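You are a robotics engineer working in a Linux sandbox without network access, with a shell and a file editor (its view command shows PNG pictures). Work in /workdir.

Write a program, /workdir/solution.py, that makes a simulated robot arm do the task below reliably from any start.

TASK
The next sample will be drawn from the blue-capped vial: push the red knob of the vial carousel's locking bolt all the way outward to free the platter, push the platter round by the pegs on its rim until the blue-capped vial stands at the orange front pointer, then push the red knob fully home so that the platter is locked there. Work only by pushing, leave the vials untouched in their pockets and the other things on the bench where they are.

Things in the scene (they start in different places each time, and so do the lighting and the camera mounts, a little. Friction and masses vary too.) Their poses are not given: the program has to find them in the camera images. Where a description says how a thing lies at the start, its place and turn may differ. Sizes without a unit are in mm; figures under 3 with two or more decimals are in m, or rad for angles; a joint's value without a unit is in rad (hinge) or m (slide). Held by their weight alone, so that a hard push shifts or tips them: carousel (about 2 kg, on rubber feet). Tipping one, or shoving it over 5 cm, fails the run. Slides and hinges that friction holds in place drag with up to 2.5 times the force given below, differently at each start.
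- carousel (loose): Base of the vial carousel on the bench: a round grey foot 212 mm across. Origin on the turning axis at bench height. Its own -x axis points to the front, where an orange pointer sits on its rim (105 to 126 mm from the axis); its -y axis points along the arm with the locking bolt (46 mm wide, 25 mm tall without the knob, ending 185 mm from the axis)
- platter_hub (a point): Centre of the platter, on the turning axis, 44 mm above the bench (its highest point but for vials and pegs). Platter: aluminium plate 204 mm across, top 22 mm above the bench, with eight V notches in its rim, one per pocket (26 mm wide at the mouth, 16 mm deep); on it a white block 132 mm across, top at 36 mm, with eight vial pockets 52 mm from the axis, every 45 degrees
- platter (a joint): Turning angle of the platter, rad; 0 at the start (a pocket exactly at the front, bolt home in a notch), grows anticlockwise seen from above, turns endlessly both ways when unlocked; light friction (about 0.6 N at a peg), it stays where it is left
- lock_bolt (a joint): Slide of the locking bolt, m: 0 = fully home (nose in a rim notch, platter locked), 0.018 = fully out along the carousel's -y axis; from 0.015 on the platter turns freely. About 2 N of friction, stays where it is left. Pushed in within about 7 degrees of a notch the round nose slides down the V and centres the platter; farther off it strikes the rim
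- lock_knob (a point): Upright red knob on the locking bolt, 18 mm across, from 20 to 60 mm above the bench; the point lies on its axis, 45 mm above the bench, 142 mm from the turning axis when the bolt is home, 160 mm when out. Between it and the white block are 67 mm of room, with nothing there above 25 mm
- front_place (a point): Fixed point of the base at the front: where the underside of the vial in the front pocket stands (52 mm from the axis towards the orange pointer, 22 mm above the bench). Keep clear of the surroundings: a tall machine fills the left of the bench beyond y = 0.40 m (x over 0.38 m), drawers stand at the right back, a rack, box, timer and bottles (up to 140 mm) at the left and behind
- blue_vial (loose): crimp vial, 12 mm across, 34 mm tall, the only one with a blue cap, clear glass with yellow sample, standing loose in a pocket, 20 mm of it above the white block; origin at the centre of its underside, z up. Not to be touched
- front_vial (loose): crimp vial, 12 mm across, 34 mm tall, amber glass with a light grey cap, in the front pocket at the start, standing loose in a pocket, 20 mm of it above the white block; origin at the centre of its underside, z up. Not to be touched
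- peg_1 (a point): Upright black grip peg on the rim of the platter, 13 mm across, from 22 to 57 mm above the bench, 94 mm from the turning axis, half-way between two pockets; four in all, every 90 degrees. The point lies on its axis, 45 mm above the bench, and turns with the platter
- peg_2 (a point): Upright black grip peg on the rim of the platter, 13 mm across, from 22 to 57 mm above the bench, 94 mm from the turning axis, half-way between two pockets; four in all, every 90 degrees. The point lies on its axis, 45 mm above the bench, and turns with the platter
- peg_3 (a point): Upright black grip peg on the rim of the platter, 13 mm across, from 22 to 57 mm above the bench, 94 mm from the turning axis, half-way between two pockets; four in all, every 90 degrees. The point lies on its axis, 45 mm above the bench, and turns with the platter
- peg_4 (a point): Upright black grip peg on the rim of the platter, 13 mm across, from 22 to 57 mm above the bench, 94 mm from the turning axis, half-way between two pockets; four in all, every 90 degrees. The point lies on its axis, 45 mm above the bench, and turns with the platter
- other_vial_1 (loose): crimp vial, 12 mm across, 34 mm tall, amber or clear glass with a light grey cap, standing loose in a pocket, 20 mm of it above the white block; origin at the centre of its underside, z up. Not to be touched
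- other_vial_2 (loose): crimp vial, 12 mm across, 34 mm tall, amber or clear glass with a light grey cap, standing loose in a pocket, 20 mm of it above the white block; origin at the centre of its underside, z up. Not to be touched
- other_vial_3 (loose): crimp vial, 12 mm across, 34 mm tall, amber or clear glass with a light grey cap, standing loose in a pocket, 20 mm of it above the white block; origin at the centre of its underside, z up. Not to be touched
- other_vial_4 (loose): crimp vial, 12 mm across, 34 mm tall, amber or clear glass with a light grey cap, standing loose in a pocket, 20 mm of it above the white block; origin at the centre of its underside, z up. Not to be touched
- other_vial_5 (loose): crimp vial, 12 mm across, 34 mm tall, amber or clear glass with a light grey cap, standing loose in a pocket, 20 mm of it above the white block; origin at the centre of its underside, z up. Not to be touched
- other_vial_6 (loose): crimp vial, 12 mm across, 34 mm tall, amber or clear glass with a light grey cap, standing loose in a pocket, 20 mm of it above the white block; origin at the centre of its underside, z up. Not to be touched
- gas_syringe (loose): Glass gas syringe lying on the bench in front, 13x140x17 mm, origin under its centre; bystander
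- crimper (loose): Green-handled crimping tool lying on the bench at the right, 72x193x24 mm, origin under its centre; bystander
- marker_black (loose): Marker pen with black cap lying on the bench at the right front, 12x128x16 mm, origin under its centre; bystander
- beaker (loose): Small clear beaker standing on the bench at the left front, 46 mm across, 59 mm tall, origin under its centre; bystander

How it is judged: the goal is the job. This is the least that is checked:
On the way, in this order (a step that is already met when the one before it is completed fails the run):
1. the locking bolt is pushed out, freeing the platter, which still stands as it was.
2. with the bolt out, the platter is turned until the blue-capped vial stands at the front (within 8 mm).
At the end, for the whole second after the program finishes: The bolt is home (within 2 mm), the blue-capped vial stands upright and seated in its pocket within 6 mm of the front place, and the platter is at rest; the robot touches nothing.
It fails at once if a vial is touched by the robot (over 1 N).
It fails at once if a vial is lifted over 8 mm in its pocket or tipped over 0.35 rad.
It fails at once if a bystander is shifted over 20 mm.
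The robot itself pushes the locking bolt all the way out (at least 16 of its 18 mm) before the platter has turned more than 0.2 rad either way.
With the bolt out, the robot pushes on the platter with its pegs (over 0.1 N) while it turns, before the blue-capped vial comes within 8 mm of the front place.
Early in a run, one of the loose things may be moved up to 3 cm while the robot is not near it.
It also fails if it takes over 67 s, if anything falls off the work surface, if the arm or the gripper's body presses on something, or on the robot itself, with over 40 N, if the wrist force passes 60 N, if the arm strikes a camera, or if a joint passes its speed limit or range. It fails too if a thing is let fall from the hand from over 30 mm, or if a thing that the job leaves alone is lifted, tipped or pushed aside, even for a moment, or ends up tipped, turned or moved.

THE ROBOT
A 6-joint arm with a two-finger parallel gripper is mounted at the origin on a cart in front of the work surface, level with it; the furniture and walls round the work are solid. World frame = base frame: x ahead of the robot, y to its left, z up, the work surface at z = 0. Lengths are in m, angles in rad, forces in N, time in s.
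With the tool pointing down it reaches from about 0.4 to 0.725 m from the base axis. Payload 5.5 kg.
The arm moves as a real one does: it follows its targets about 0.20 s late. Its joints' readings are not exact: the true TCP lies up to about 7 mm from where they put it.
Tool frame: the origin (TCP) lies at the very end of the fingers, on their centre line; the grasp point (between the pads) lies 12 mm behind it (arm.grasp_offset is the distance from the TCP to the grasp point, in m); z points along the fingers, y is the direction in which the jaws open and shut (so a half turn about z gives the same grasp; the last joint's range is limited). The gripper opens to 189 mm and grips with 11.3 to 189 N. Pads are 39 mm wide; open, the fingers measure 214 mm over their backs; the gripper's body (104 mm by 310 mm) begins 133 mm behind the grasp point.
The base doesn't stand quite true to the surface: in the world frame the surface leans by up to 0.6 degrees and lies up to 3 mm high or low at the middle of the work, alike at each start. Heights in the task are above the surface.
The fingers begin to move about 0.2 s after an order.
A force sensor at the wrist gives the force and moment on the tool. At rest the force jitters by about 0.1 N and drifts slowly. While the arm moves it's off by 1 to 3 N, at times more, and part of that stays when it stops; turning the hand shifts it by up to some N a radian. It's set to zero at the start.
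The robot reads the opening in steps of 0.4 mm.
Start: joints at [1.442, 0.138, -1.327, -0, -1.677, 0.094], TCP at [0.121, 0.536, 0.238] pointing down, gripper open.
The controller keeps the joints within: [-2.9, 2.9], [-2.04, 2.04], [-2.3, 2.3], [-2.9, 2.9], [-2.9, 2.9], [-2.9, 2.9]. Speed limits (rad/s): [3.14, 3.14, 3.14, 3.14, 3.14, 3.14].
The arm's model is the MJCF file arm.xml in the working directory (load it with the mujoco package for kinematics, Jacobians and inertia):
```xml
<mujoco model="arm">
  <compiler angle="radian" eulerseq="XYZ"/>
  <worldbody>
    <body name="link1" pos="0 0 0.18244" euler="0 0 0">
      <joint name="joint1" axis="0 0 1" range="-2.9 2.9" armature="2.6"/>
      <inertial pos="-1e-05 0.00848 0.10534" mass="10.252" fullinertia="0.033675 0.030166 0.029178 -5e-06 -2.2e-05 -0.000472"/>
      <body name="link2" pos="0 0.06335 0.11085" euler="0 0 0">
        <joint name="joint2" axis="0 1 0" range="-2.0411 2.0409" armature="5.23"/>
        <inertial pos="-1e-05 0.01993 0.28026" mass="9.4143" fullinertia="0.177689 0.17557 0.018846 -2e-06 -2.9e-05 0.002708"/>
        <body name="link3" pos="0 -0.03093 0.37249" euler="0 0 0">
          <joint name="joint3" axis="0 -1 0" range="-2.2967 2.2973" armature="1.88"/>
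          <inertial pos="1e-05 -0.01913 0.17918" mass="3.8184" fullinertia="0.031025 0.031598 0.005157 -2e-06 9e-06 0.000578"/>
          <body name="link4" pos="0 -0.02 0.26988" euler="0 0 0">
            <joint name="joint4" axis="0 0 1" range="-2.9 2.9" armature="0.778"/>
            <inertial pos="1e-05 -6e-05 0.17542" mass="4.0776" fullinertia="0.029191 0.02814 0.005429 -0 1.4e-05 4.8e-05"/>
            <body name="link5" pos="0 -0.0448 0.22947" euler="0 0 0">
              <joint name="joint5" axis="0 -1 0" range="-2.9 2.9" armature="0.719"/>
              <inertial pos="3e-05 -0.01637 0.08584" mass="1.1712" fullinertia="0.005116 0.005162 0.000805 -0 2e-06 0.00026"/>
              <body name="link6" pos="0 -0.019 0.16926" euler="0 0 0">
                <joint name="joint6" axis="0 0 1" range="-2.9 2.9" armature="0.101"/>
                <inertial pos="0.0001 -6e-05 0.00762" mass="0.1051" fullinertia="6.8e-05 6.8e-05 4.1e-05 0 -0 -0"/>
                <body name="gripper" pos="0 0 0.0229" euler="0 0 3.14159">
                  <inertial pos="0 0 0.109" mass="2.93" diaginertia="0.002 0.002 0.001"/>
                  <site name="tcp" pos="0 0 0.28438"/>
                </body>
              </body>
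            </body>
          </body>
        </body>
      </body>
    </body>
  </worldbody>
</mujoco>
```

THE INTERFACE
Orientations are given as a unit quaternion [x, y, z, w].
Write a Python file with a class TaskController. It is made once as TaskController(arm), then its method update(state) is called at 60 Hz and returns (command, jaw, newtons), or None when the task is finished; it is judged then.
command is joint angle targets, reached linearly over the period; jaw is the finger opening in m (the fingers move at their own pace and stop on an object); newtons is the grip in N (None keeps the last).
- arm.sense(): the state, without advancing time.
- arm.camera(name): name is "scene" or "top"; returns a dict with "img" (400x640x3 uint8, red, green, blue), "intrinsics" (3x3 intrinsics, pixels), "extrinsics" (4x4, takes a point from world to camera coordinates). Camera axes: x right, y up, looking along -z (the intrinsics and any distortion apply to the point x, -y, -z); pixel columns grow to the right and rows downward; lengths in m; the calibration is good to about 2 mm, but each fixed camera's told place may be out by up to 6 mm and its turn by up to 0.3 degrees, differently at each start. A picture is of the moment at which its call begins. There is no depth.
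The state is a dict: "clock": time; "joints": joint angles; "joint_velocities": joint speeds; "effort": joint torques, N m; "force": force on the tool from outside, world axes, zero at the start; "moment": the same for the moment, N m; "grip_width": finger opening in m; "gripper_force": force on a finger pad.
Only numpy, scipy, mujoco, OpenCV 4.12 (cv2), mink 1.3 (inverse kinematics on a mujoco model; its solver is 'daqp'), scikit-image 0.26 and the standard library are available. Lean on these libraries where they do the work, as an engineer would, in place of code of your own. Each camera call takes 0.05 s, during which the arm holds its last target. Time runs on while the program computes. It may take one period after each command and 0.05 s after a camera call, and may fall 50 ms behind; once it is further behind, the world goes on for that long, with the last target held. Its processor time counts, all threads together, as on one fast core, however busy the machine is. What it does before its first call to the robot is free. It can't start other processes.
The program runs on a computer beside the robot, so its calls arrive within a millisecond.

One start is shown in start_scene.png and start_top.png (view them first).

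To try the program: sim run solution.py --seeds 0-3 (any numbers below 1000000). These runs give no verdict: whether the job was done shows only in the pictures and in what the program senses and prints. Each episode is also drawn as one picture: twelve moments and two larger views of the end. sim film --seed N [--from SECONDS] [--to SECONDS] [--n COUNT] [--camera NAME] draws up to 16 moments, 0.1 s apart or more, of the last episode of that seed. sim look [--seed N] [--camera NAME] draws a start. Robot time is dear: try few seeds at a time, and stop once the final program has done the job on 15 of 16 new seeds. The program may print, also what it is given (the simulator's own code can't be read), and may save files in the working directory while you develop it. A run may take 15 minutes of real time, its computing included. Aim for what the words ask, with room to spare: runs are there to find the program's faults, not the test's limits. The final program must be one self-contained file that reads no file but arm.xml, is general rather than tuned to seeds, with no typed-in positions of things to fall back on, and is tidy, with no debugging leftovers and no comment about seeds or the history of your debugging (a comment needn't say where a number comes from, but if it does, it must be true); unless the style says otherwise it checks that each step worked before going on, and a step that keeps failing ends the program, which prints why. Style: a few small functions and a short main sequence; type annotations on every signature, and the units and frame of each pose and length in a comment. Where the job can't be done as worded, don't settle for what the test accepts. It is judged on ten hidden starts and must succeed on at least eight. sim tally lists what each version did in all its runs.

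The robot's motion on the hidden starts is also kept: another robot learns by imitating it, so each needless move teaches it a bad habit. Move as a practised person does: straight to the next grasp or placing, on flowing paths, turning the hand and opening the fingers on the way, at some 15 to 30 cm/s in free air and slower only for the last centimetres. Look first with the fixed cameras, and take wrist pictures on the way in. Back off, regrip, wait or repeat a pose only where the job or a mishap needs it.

View /workdir/start_scene.png

View /workdir/start_top.png

```bash
cd /workdir; ls -la; cat arm.xml; sim --help; nproc; python -V
```

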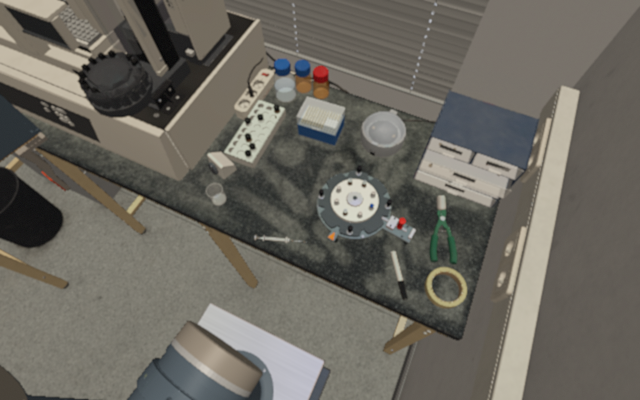

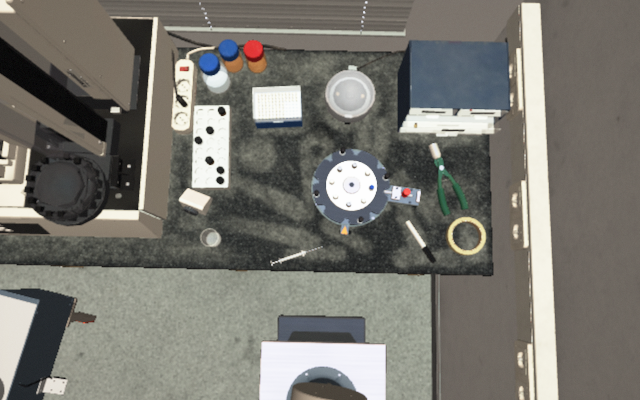

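```text
total 708
drwxr-xr-x  3 agent agent   4096 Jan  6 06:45 .
drwxr-xr-x 23 root  root    4096 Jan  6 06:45 ..
-rw-r--r--  1 agent agent   2090 Jan  1  1970 arm.xml
drwxr-xr-x  2 agent agent   4096 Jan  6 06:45 pics
-rw-r--r--  1 agent agent 332280 Jan  1  1970 start_scene.png
-rw-r--r--  1 agent agent 372736 Jan  1  1970 start_top.png
<mujoco model="arm">
  <compiler angle="radian" eulerseq="XYZ"/>
  <worldbody>
    <body name="link1" pos="0 0 0.18244" euler="0 0 0">
      <joint name="joint1" axis="0 0 1" range="-2.9 2.9" armature="2.6"/>
      <inertial pos="-1e-05 0.00848 0.10534" mass="10.252" fullinertia="0.033675 0.030166 0.029178 -5e-06 -2.2e-05 -0.000472"/>
      <body name="link2" pos="0 0.06335 0.11085" euler="0 0 0">
        <joint name="joint2" axis="0 1 0" range="-2.0411 2.0409" armature="5.23"/>
        <inertial pos="-1e-05 0.01993 0.28026" mass="9.4143" fullinertia="0.177689 0.17557 0.018846 -2e-06 -2.9e-05 0.002708"/>
        <body name="link3" pos="0 -0.03093 0.37249" euler="0 0 0">
          <joint name="joint3" axis="0 -1 0" range="-2.2967 2.2973" armature="1.88"/>
          <inertial pos="1e-05 -0.01913 0.17918" mass="3.8184" fullinertia="0.031025 0.031598 0.005157 -2e-06 9e-06 0.000578"/>
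          <body name="link4" pos="0 -0.02 0.26988" euler="0 0 0">
            <joint name="joint4" axis="0 0 1" range="-2.9 2.9" armature="0.778"/>
            <inertial pos="1e-05 -6e-05 0.17542" mass="4.0776" fullinertia="0.029191 0.02814 0.005429 -0 1.4e-05 4.8e-05"/>
            <body name="link5" pos="0 -0.0448 0.22947" euler="0 0 0">
              <joint name="joint5" axis="0 -1 0" range="-2.9 2.9" armature="0.719"/>
              <inertial pos="3e-05 -0.01637 0.08584" mass="1.1712" fullinertia="0.005116 0.005162 0.000805 -0 2e-06 0.00026"/>
              <body name="link6" pos="0 -0.019 0.16926" euler="0 0 0">
                <joint name="joint6" axis="0 0 1" range="-2.9 2.9" armature="0.101"/>
                <inertial pos="0.0001 -6e-05 0.00762" mass="0.1051" fullinertia="6.8e-05 6.8e-05 4.1e-05 0 -0 -0"/>
                <body name="gripper" pos="0 0 0.0229" euler="0 0 3.14159">
                  <inertial pos="0 0 0.109" mass="2.93" diaginertia="0.002 0.002 0.001"/>
                  <site name="tcp" pos="0 0 0.28438"/>
                </body>
              </body>
            </body>
          </body>
        </body>
      </body>
    </body>
  </worldbody>
</mujoco>usage: sim [-h] {run,look,film,tally} ...

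positional arguments:
  {run,look,film,tally}

options:
  -h, --help            show this help message and exit
4
Python 3.13.15
```

```bash
cd /workdir; sim run --help; sim look --help; sim film --help; ls pics
python -c "
import cv2
for n,(x,y) in dict(top=(360,190),scene=(365,205)).items():
    im=cv2.imread(f'start_{n}.png'); print(im.shape)
    cv2.imwrite(f'/tmp/{n}.png',cv2.resize(im[y-60:y+60,x-70:x+70],None,fx=8,fy=8,interpolation=cv2.INTER_CUBIC))
"
```

View /tmp/top.png

View /tmp/scene.png

```text
usage: sim run [-h] [--seeds SEEDS] [--film] program

positional arguments:
  program

options:
  -h, --help     show this help message and exit
  --seeds SEEDS
  --film
usage: sim look [-h] [--seed SEED] [--camera CAMERA]

options:
  -h, --help       show this help message and exit
  --seed SEED
  --camera CAMERA
usage: sim film [-h] [--seed SEED] [--from START] [--to STOP] [--n N]
                [--camera CAMERA]

options:
  -h, --help       show this help message and exit
  --seed SEED
  --from START
  --to STOP
  --n N
  --camera CAMERA
(400, 640, 3)
(400, 640, 3)
```

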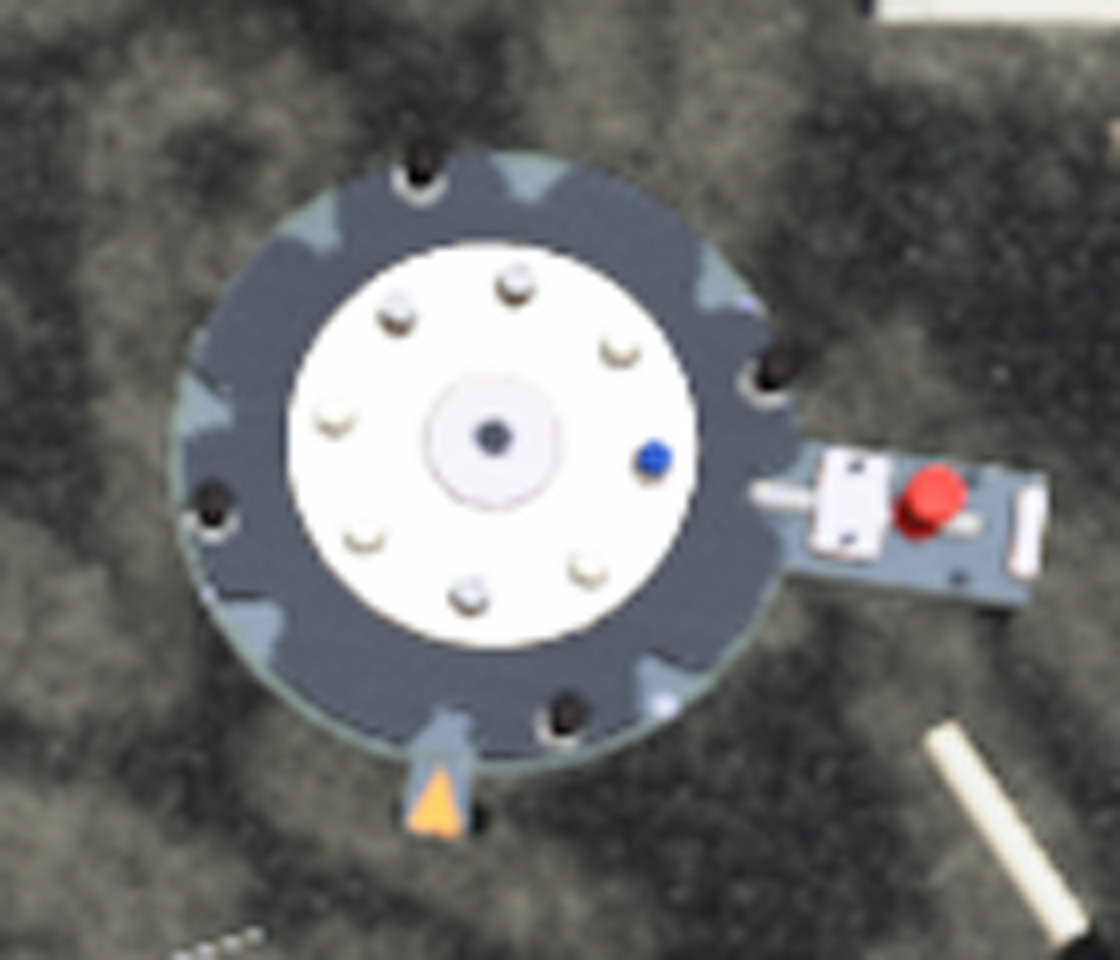

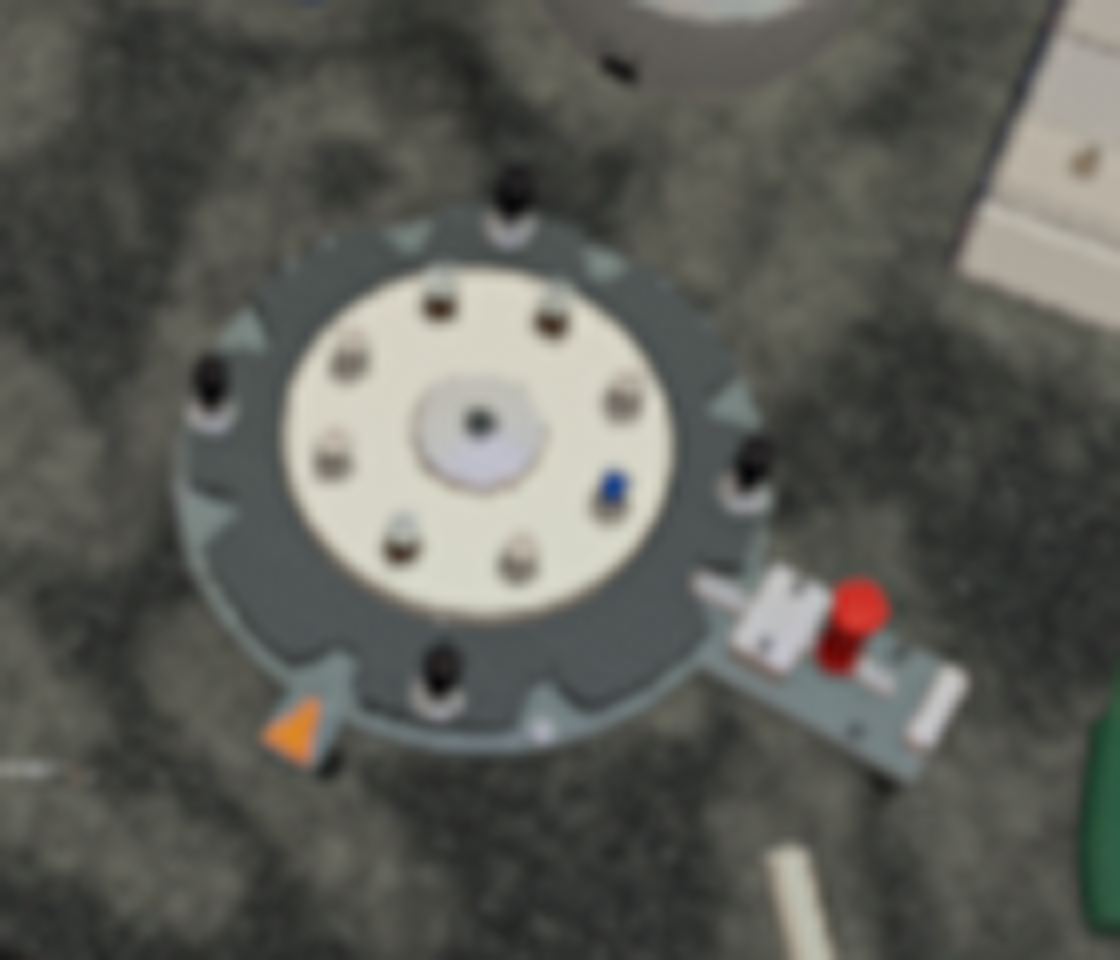

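```bash
cd /workdir; mkdir -p dev; cat > dev/probe0.py <<'E'
import numpy as np, pickle, time, os
class TaskController:
    def __init__(s, arm):
        s.arm=arm
        print([a for a in dir(arm) if not a.startswith('_')], arm.grasp_offset)
        st=arm.sense(); 
        d={n:arm.camera(n) for n in('top','scene')}
        d['st']=st
        print(st); print({n:{k:np.round(v,4) for k,v in d[n].items() if k!='img'} for n in('top','scene')})
        pickle.dump(d,open(f'/workdir/dev/start_{time.time_ns()}.pkl','wb'))
    def update(s,st): return None
E
time sim run dev/probe0.py --seeds 0-7; ls dev pics
```

```text
seed 0: ran (1.4 s)
  peaks (forces smoothed over 0.04 s; joint_speed as a share of its limit): {'wrist_N': 0.04, 'joint_speed': 0.0}
  printed:
    ['PlanningError', 'camera', 'grasp_offset', 'sense'] 0.0115
    {'clock': 0.0, 'joints': array([ 1.44158498e+00,  1.37968492e-01, -1.32777975e+00,  1.15672420e-04,
           -1.67669787e+00,  9.35596081e-02]), 'joint_velocities': array([ 0.00109367, -0.00050918, -0.00142354, -0.00079915, -0.00201519,
            0.00016092]), 'effort': array([-5.82342432e-02, -6.99368857e+01,  4.42162729e+01, -3.32398785e+00,
           -4.63942626e-02,  2.12570088e-03]), 'force': array([0., 0., 0.]), 'moment': array([-7.03988393e-05, -9.90534160e-04,  5.99184415e-04]), 'gripper_force': 0.0, 'grip_width': 0.188496}
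    {'top': {'intrinsics': array([[523.2868,   0.    , 319.0127],
           [  0.    , 523.2868, 201.9164],
           [  0.    ,   0.    ,   1.    ]]), 'extrinsics': array([[ 0.0026, -1.    ,  0.0083,  0.0241],
           [ 0.9872,  0.0039,  0.1591, -0.5275],
           [-0.1592,  0.0078,  0.9872, -1.2919],
           [ 0.    ,  0.    ,  0.    ,  1.    ]])}, 'scene': {'intrinsics': array([[360.5744,   0.    , 324.1693],
           [  0.    , 360.5744, 200.1089],
           [  0.    ,   0.    ,   1.    ]]), 'extrinsics': array([[ 0.4092, -0.9123, -0.0127, -0.2052],
           [ 0.8159,  0.3597,  0.4527, -0.4291],
           [-0.4085, -0.1957,  0.8916, -0.8027],
           [ 0.    ,  0.    ,  0.    ,  1.    ]])}}
seed 1: ran (1.4 s)
  peaks (forces smoothed over 0.04 s; joint_speed as a share of its limit): {'wrist_N': 0.04, 'joint_speed': 0.0}
  printed:
    ['PlanningError', 'camera', 'grasp_offset', 'sense'] 0.0115
    {'clock': 0.0, 'joints': array([ 1.44160380e+00,  1.37985742e-01, -1.32780600e+00,  9.69364728e-05,
           -1.67669256e+00,  9.36093952e-02]), 'joint_velocities': array([-2.09851045e-04,  4.09714043e-04, -1.14552477e-03, -9.30879669e-05,
            1.61210300e-03,  1.80566289e-03]), 'effort': array([-5.71139351e-02, -6.99436602e+01,  4.42188298e+01, -3.32322063e+00,
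           -4.06854223e-02,  4.87014914e-03]), 'force': array([0., 0., 0.]), 'moment': array([0.01148085, 0.00765346, 0.00432611]), 'gripper_force': 0.0, 'grip_width': 0.188496}
    {'top': {'intrinsics': array([[523.2868,   0.    , 319.0127],
           [  0.    , 523.2868, 201.9164],
           [  0.    ,   0.    ,   1.    ]]), 'extrinsics': array([[-0.0191, -0.9998,  0.0102,  0.0178],
           [ 0.9907, -0.0176,  0.1351, -0.4945],
           [-0.1349,  0.0127,  0.9908, -1.3001],
           [ 0.    ,  0.    ,  0.    ,  1.    ]])}, 'scene': {'intrinsics': array([[360.5744,   0.    , 324.1693],
           [  0.    , 360.5744, 200.1089],
           [  0.    ,   0.    ,   1.    ]]), 'extrinsics': array([[ 0.4298, -0.9029,  0.0015, -0.2089],
           [ 0.7959,  0.3796,  0.4716, -0.4613],
           [-0.4264, -0.2015,  0.8818, -0.7847],
           [ 0.    ,  0.    ,  0.    ,  1.    ]])}}
seed 2: ran (1.4 s)
  peaks (forces smoothed over 0.04 s; joint_speed as a share of its limit): {'wrist_N': 0.04, 'joint_speed': 0.0}
  printed:
    ['PlanningError', 'camera', 'grasp_offset', 'sense'] 0.0115
    {'clock': 0.0, 'joints': array([ 1.44162914e+00,  1.37986386e-01, -1.32779389e+00,  1.13917151e-04,
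           -1.67671303e+00,  9.36244960e-02]), 'joint_velocities': array([-0.00044492, -0.00076718,  0.00166284,  0.00066548,  0.00069874,
           -0.00122513]), 'effort': array([-5.82156841e-02, -6.99482141e+01,  4.42160710e+01, -3.32409084e+00,
           -4.59254902e-02, -3.66216596e-03]), 'force': array([0., 0., 0.]), 'moment': array([-0.00017624,  0.00166792,  0.00125777]), 'gripper_force': 0.0, 'grip_width': 0.188496}
    {'top': {'intrinsics': array([[523.2868,   0.    , 319.0127],
           [  0.    , 523.2868, 201.9164],
           [  0.    ,   0.    ,   1.    ]]), 'extrinsics': array([[-2.9100e-02, -9.9960e-01, -1.2000e-03,  2.8700e-02],
           [ 9.8750e-01, -2.9000e-02,  1.5500e-01, -5.1130e-01],
           [-1.5500e-01,  3.3000e-03,  9.8790e-01, -1.3203e+00],
           [ 0.0000e+00,  0.0000e+00,  0.0000e+00,  1.0000e+00]])}, 'scene': {'intrinsics': array([[360.5744,   0.    , 324.1693],
           [  0.    , 360.5744, 200.1089],
           [  0.    ,   0.    ,   1.    ]]), 'extrinsics': array([[ 0.4279, -0.9038,  0.0041, -0.2191],
           [ 0.8021,  0.3818,  0.4593, -0.4295],
           [-0.4167, -0.1932,  0.8883, -0.808 ],
           [ 0.    ,  0.    ,  0.    ,  1.    ]])}}
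seed 3: ran (1.4 s)
  peaks (forces smoothed over 0.04 s; joint_speed as a share of its limit): {'wrist_N': 0.04, 'joint_speed': 0.0}
  printed:
    ['PlanningError', 'camera', 'grasp_offset', 'sense'] 0.0115
    {'clock': 0.0, 'joints': array([ 1.44161088e+00,  1.37983000e-01, -1.32781269e+00,  1.11778083e-04,
           -1.67666722e+00,  9.35994773e-02]), 'joint_velocities': array([-0.00075535,  0.00101925,  0.00067043,  0.0010407 , -0.00081582,
           -0.00078246]), 'effort': array([-6.25396172e-02, -6.99558651e+01,  4.42149071e+01, -3.31829488e+00,
           -4.34876183e-02, -6.81642686e-04]), 'force': array([0., 0., 0.]), 'moment': array([-0.00903824,  0.00141564,  0.00689008]), 'gripper_force': 0.0, 'grip_width': 0.188496}
    {'top': {'intrinsics': array([[523.2868,   0.    , 319.0127],
           [  0.    , 523.2868, 201.9164],
           [  0.    ,   0.    ,   1.    ]]), 'extrinsics': array([[-0.0124, -0.9999,  0.0016,  0.0194],
           [ 0.9898, -0.012 ,  0.1421, -0.5089],
           [-0.1421,  0.0034,  0.9899, -1.3196],
           [ 0.    ,  0.    ,  0.    ,  1.    ]])}, 'scene': {'intrinsics': array([[360.5744,   0.    , 324.1693],
           [  0.    , 360.5744, 200.1089],
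           [  0.    ,   0.    ,   1.    ]]), 'extrinsics': array([[ 0.4839, -0.8749,  0.0192, -0.2276],
           [ 0.7714,  0.4368,  0.4628, -0.4335],
           [-0.4133, -0.2091,  0.8863, -0.8068],
           [ 0.    ,  0.    ,  0.    ,  1.    ]])}}
seed 4: ran (1.45 s, 0.05 s of it while the program computed)
  peaks (forces smoothed over 0.04 s; joint_speed as a share of its limit): {'wrist_N': 0.04, 'joint_speed': 0.0}
  printed:
    ['PlanningError', 'camera', 'grasp_offset', 'sense'] 0.0115
    {'clock': 0.0, 'joints': array([ 1.44160824e+00,  1.37986535e-01, -1.32779921e+00,  1.26870825e-04,
           -1.67668863e+00,  9.35981942e-02]), 'joint_velocities': array([-5.49564041e-05,  5.23792768e-04, -7.20198544e-05, -8.56038961e-04,
           -1.31346126e-03,  6.09309102e-04]), 'effort': array([-5.91166496e-02, -6.99522225e+01,  4.42148839e+01, -3.32204212e+00,
           -5.05456831e-02, -2.76783865e-03]), 'force': array([0., 0., 0.]), 'moment': array([ 0.00160331, -0.00299873,  0.01403258]), 'gripper_force': 0.0, 'grip_width': 0.188496}
    {'top': {'intrinsics': array([[523.2868,   0.    , 319.0127],
           [  0.    , 523.2868, 201.9164],
           [  0.    ,   0.    ,   1.    ]]), 'extrinsics': array([[-0.0321, -0.9994,  0.0088,  0.0229],
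           [ 0.9862, -0.0302,  0.1625, -0.5313],
           [-0.1622,  0.0139,  0.9867, -1.2822],
           [ 0.    ,  0.    ,  0.    ,  1.    ]])}, 'scene': {'intrinsics': array([[360.5744,   0.    , 324.1693],
           [  0.    , 360.5744, 200.1089],
           [  0.    ,   0.    ,   1.    ]]), 'extrinsics': array([[ 0.4088, -0.9126,  0.008 , -0.2077],
           [ 0.8157,  0.3693,  0.4452, -0.4484],
           [-0.4093, -0.1755,  0.8954, -0.8152],
           [ 0.    ,  0.    ,  0.    ,  1.    ]])}}
seed 5: ran (1.4 s)
  peaks (forces smoothed over 0.04 s; joint_speed as a share of its limit): {'wrist_N': 0.04, 'joint_speed': 0.0}
  printed:
    ['PlanningError', 'camera', 'grasp_offset', 'sense'] 0.0115
    {'clock': 0.0, 'joints': array([ 1.44161230e+00,  1.37966576e-01, -1.32780410e+00,  8.30737881e-05,
           -1.67668505e+00,  9.35745432e-02]), 'joint_velocities': array([ 0.00066327,  0.00206681, -0.00045485, -0.00169706,  0.00013751,
            0.00013128]), 'effort': array([-5.86056385e-02, -6.99616911e+01,  4.42097094e+01, -3.31966098e+00,
           -5.19322633e-02,  2.46440505e-03]), 'force': array([0., 0., 0.]), 'moment': array([-0.01350483, -0.0047498 , -0.00115215]), 'gripper_force': 0.0, 'grip_width': 0.188496}
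    {'top': {'intrinsics': array([[523.2868,   0.    , 319.0127],
           [  0.    , 523.2868, 201.9164],
           [  0.    ,   0.    ,   1.    ]]), 'extrinsics': array([[-0.0201, -0.9998,  0.007 ,  0.0206],
           [ 0.9856, -0.0186,  0.1682, -0.5181],
           [-0.168 ,  0.0103,  0.9857, -1.3144],
           [ 0.    ,  0.    ,  0.    ,  1.    ]])}, 'scene': {'intrinsics': array([[360.5744,   0.    , 324.1693],
           [  0.    , 360.5744, 200.1089],
           [  0.    ,   0.    ,   1.    ]]), 'extrinsics': array([[ 3.998e-01, -9.166e-01, -5.000e-04, -1.924e-01],
           [ 8.020e-01,  3.496e-01,  4.844e-01, -4.731e-01],
           [-4.438e-01, -1.940e-01,  8.749e-01, -7.778e-01],
           [ 0.000e+00,  0.000e+00,  0.000e+00,  1.000e+00]])}}
seed 6: ran (1.4 s)
  peaks (forces smoothed over 0.04 s; joint_speed as a share of its limit): {'wrist_N': 0.04, 'joint_speed': 0.0}
  printed:
    ['PlanningError', 'camera', 'grasp_offset', 'sense'] 0.0115
    {'clock': 0.0, 'joints': array([ 1.44158329e+00,  1.37963485e-01, -1.32780478e+00,  1.03702974e-04,
           -1.67671929e+00,  9.36212472e-02]), 'joint_velocities': array([-0.00086796,  0.00170261,  0.00060301, -0.00100487, -0.00104733,
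            0.00074994]), 'effort': array([-6.07231116e-02, -6.99527678e+01,  4.42157291e+01, -3.31720075e+00,
           -4.09812513e-02,  2.36933509e-03]), 'force': array([0., 0., 0.]), 'moment': array([ 0.00167037, -0.00903765,  0.00623179]), 'gripper_force': 0.0, 'grip_width': 0.188496}
    {'top': {'intrinsics': array([[523.2868,   0.    , 319.0127],
           [  0.    , 523.2868, 201.9164],
           [  0.    ,   0.    ,   1.    ]]), 'extrinsics': array([[ 2.4600e-02, -9.9970e-01,  5.0000e-03, -7.7000e-03],
           [ 9.8820e-01,  2.5100e-02,  1.5140e-01, -5.0370e-01],
           [-1.5150e-01,  1.2000e-03,  9.8850e-01, -1.3189e+00],
           [ 0.0000e+00,  0.0000e+00,  0.0000e+00,  1.0000e+00]])}, 'scene': {'intrinsics': array([[360.5744,   0.    , 324.1693],
           [  0.    , 360.5744, 200.1089],
           [  0.    ,   0.    ,   1.    ]]), 'extrinsics': array([[ 0.4033, -0.915 , -0.0052, -0.1927],
           [ 0.8145,  0.3564,  0.4578, -0.4705],
           [-0.4171, -0.1889,  0.889 , -0.8084],
           [ 0.    ,  0.    ,  0.    ,  1.    ]])}}
seed 7: ran (1.4 s)
  peaks (forces smoothed over 0.04 s; joint_speed as a share of its limit): {'wrist_N': 0.04, 'joint_speed': 0.0}
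  printed:
    ['PlanningError', 'camera', 'grasp_offset', 'sense'] 0.0115
    {'clock': 0.0, 'joints': array([ 1.44159018e+00,  1.37987177e-01, -1.32780879e+00,  7.58454059e-05,
           -1.67668848e+00,  9.35806386e-02]), 'joint_velocities': array([-0.00060061,  0.00014863,  0.00056374,  0.00015512,  0.00111958,
           -0.00092868]), 'effort': array([-5.92507956e-02, -6.99469431e+01,  4.42115418e+01, -3.31227388e+00,
           -4.98840345e-02, -7.12534943e-03]), 'force': array([0., 0., 0.]), 'moment': array([ 0.01065018, -0.0037122 , -0.00983336]), 'gripper_force': 0.0, 'grip_width': 0.188496}
    {'top': {'intrinsics': array([[523.2868,   0.    , 319.0127],
           [  0.    , 523.2868, 201.9164],
           [  0.    ,   0.    ,   1.    ]]), 'extrinsics': array([[-0.0144, -0.9993,  0.0332, -0.0046],
           [ 0.99  , -0.0096,  0.141 , -0.5025],
           [-0.1406,  0.0349,  0.9894, -1.2928],
           [ 0.    ,  0.    ,  0.    ,  1.    ]])}, 'scene': {'intrinsics': array([[360.5744,   0.    , 324.1693],
           [  0.    , 360.5744, 200.1089],
           [  0.    ,   0.    ,   1.    ]]), 'extrinsics': array([[ 0.3815, -0.9244, -0.003 , -0.2022],
           [ 0.8058,  0.3309,  0.491 , -0.4589],
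           [-0.4529, -0.1897,  0.8711, -0.7815],
           [ 0.    ,  0.    ,  0.    ,  1.    ]])}}
8 run
dev:
probe0.py
start_1799218024269311618.pkl
start_1799218026682679839.pkl
start_1799218026703992215.pkl
start_1799218026941326132.pkl
start_1799218031481289042.pkl
start_1799218040914016588.pkl
start_1799218041164040443.pkl
start_1799218042146309337.pkl

pics:

real	0m55.690s
user	0m0.041s
sys	0m0.009s
```

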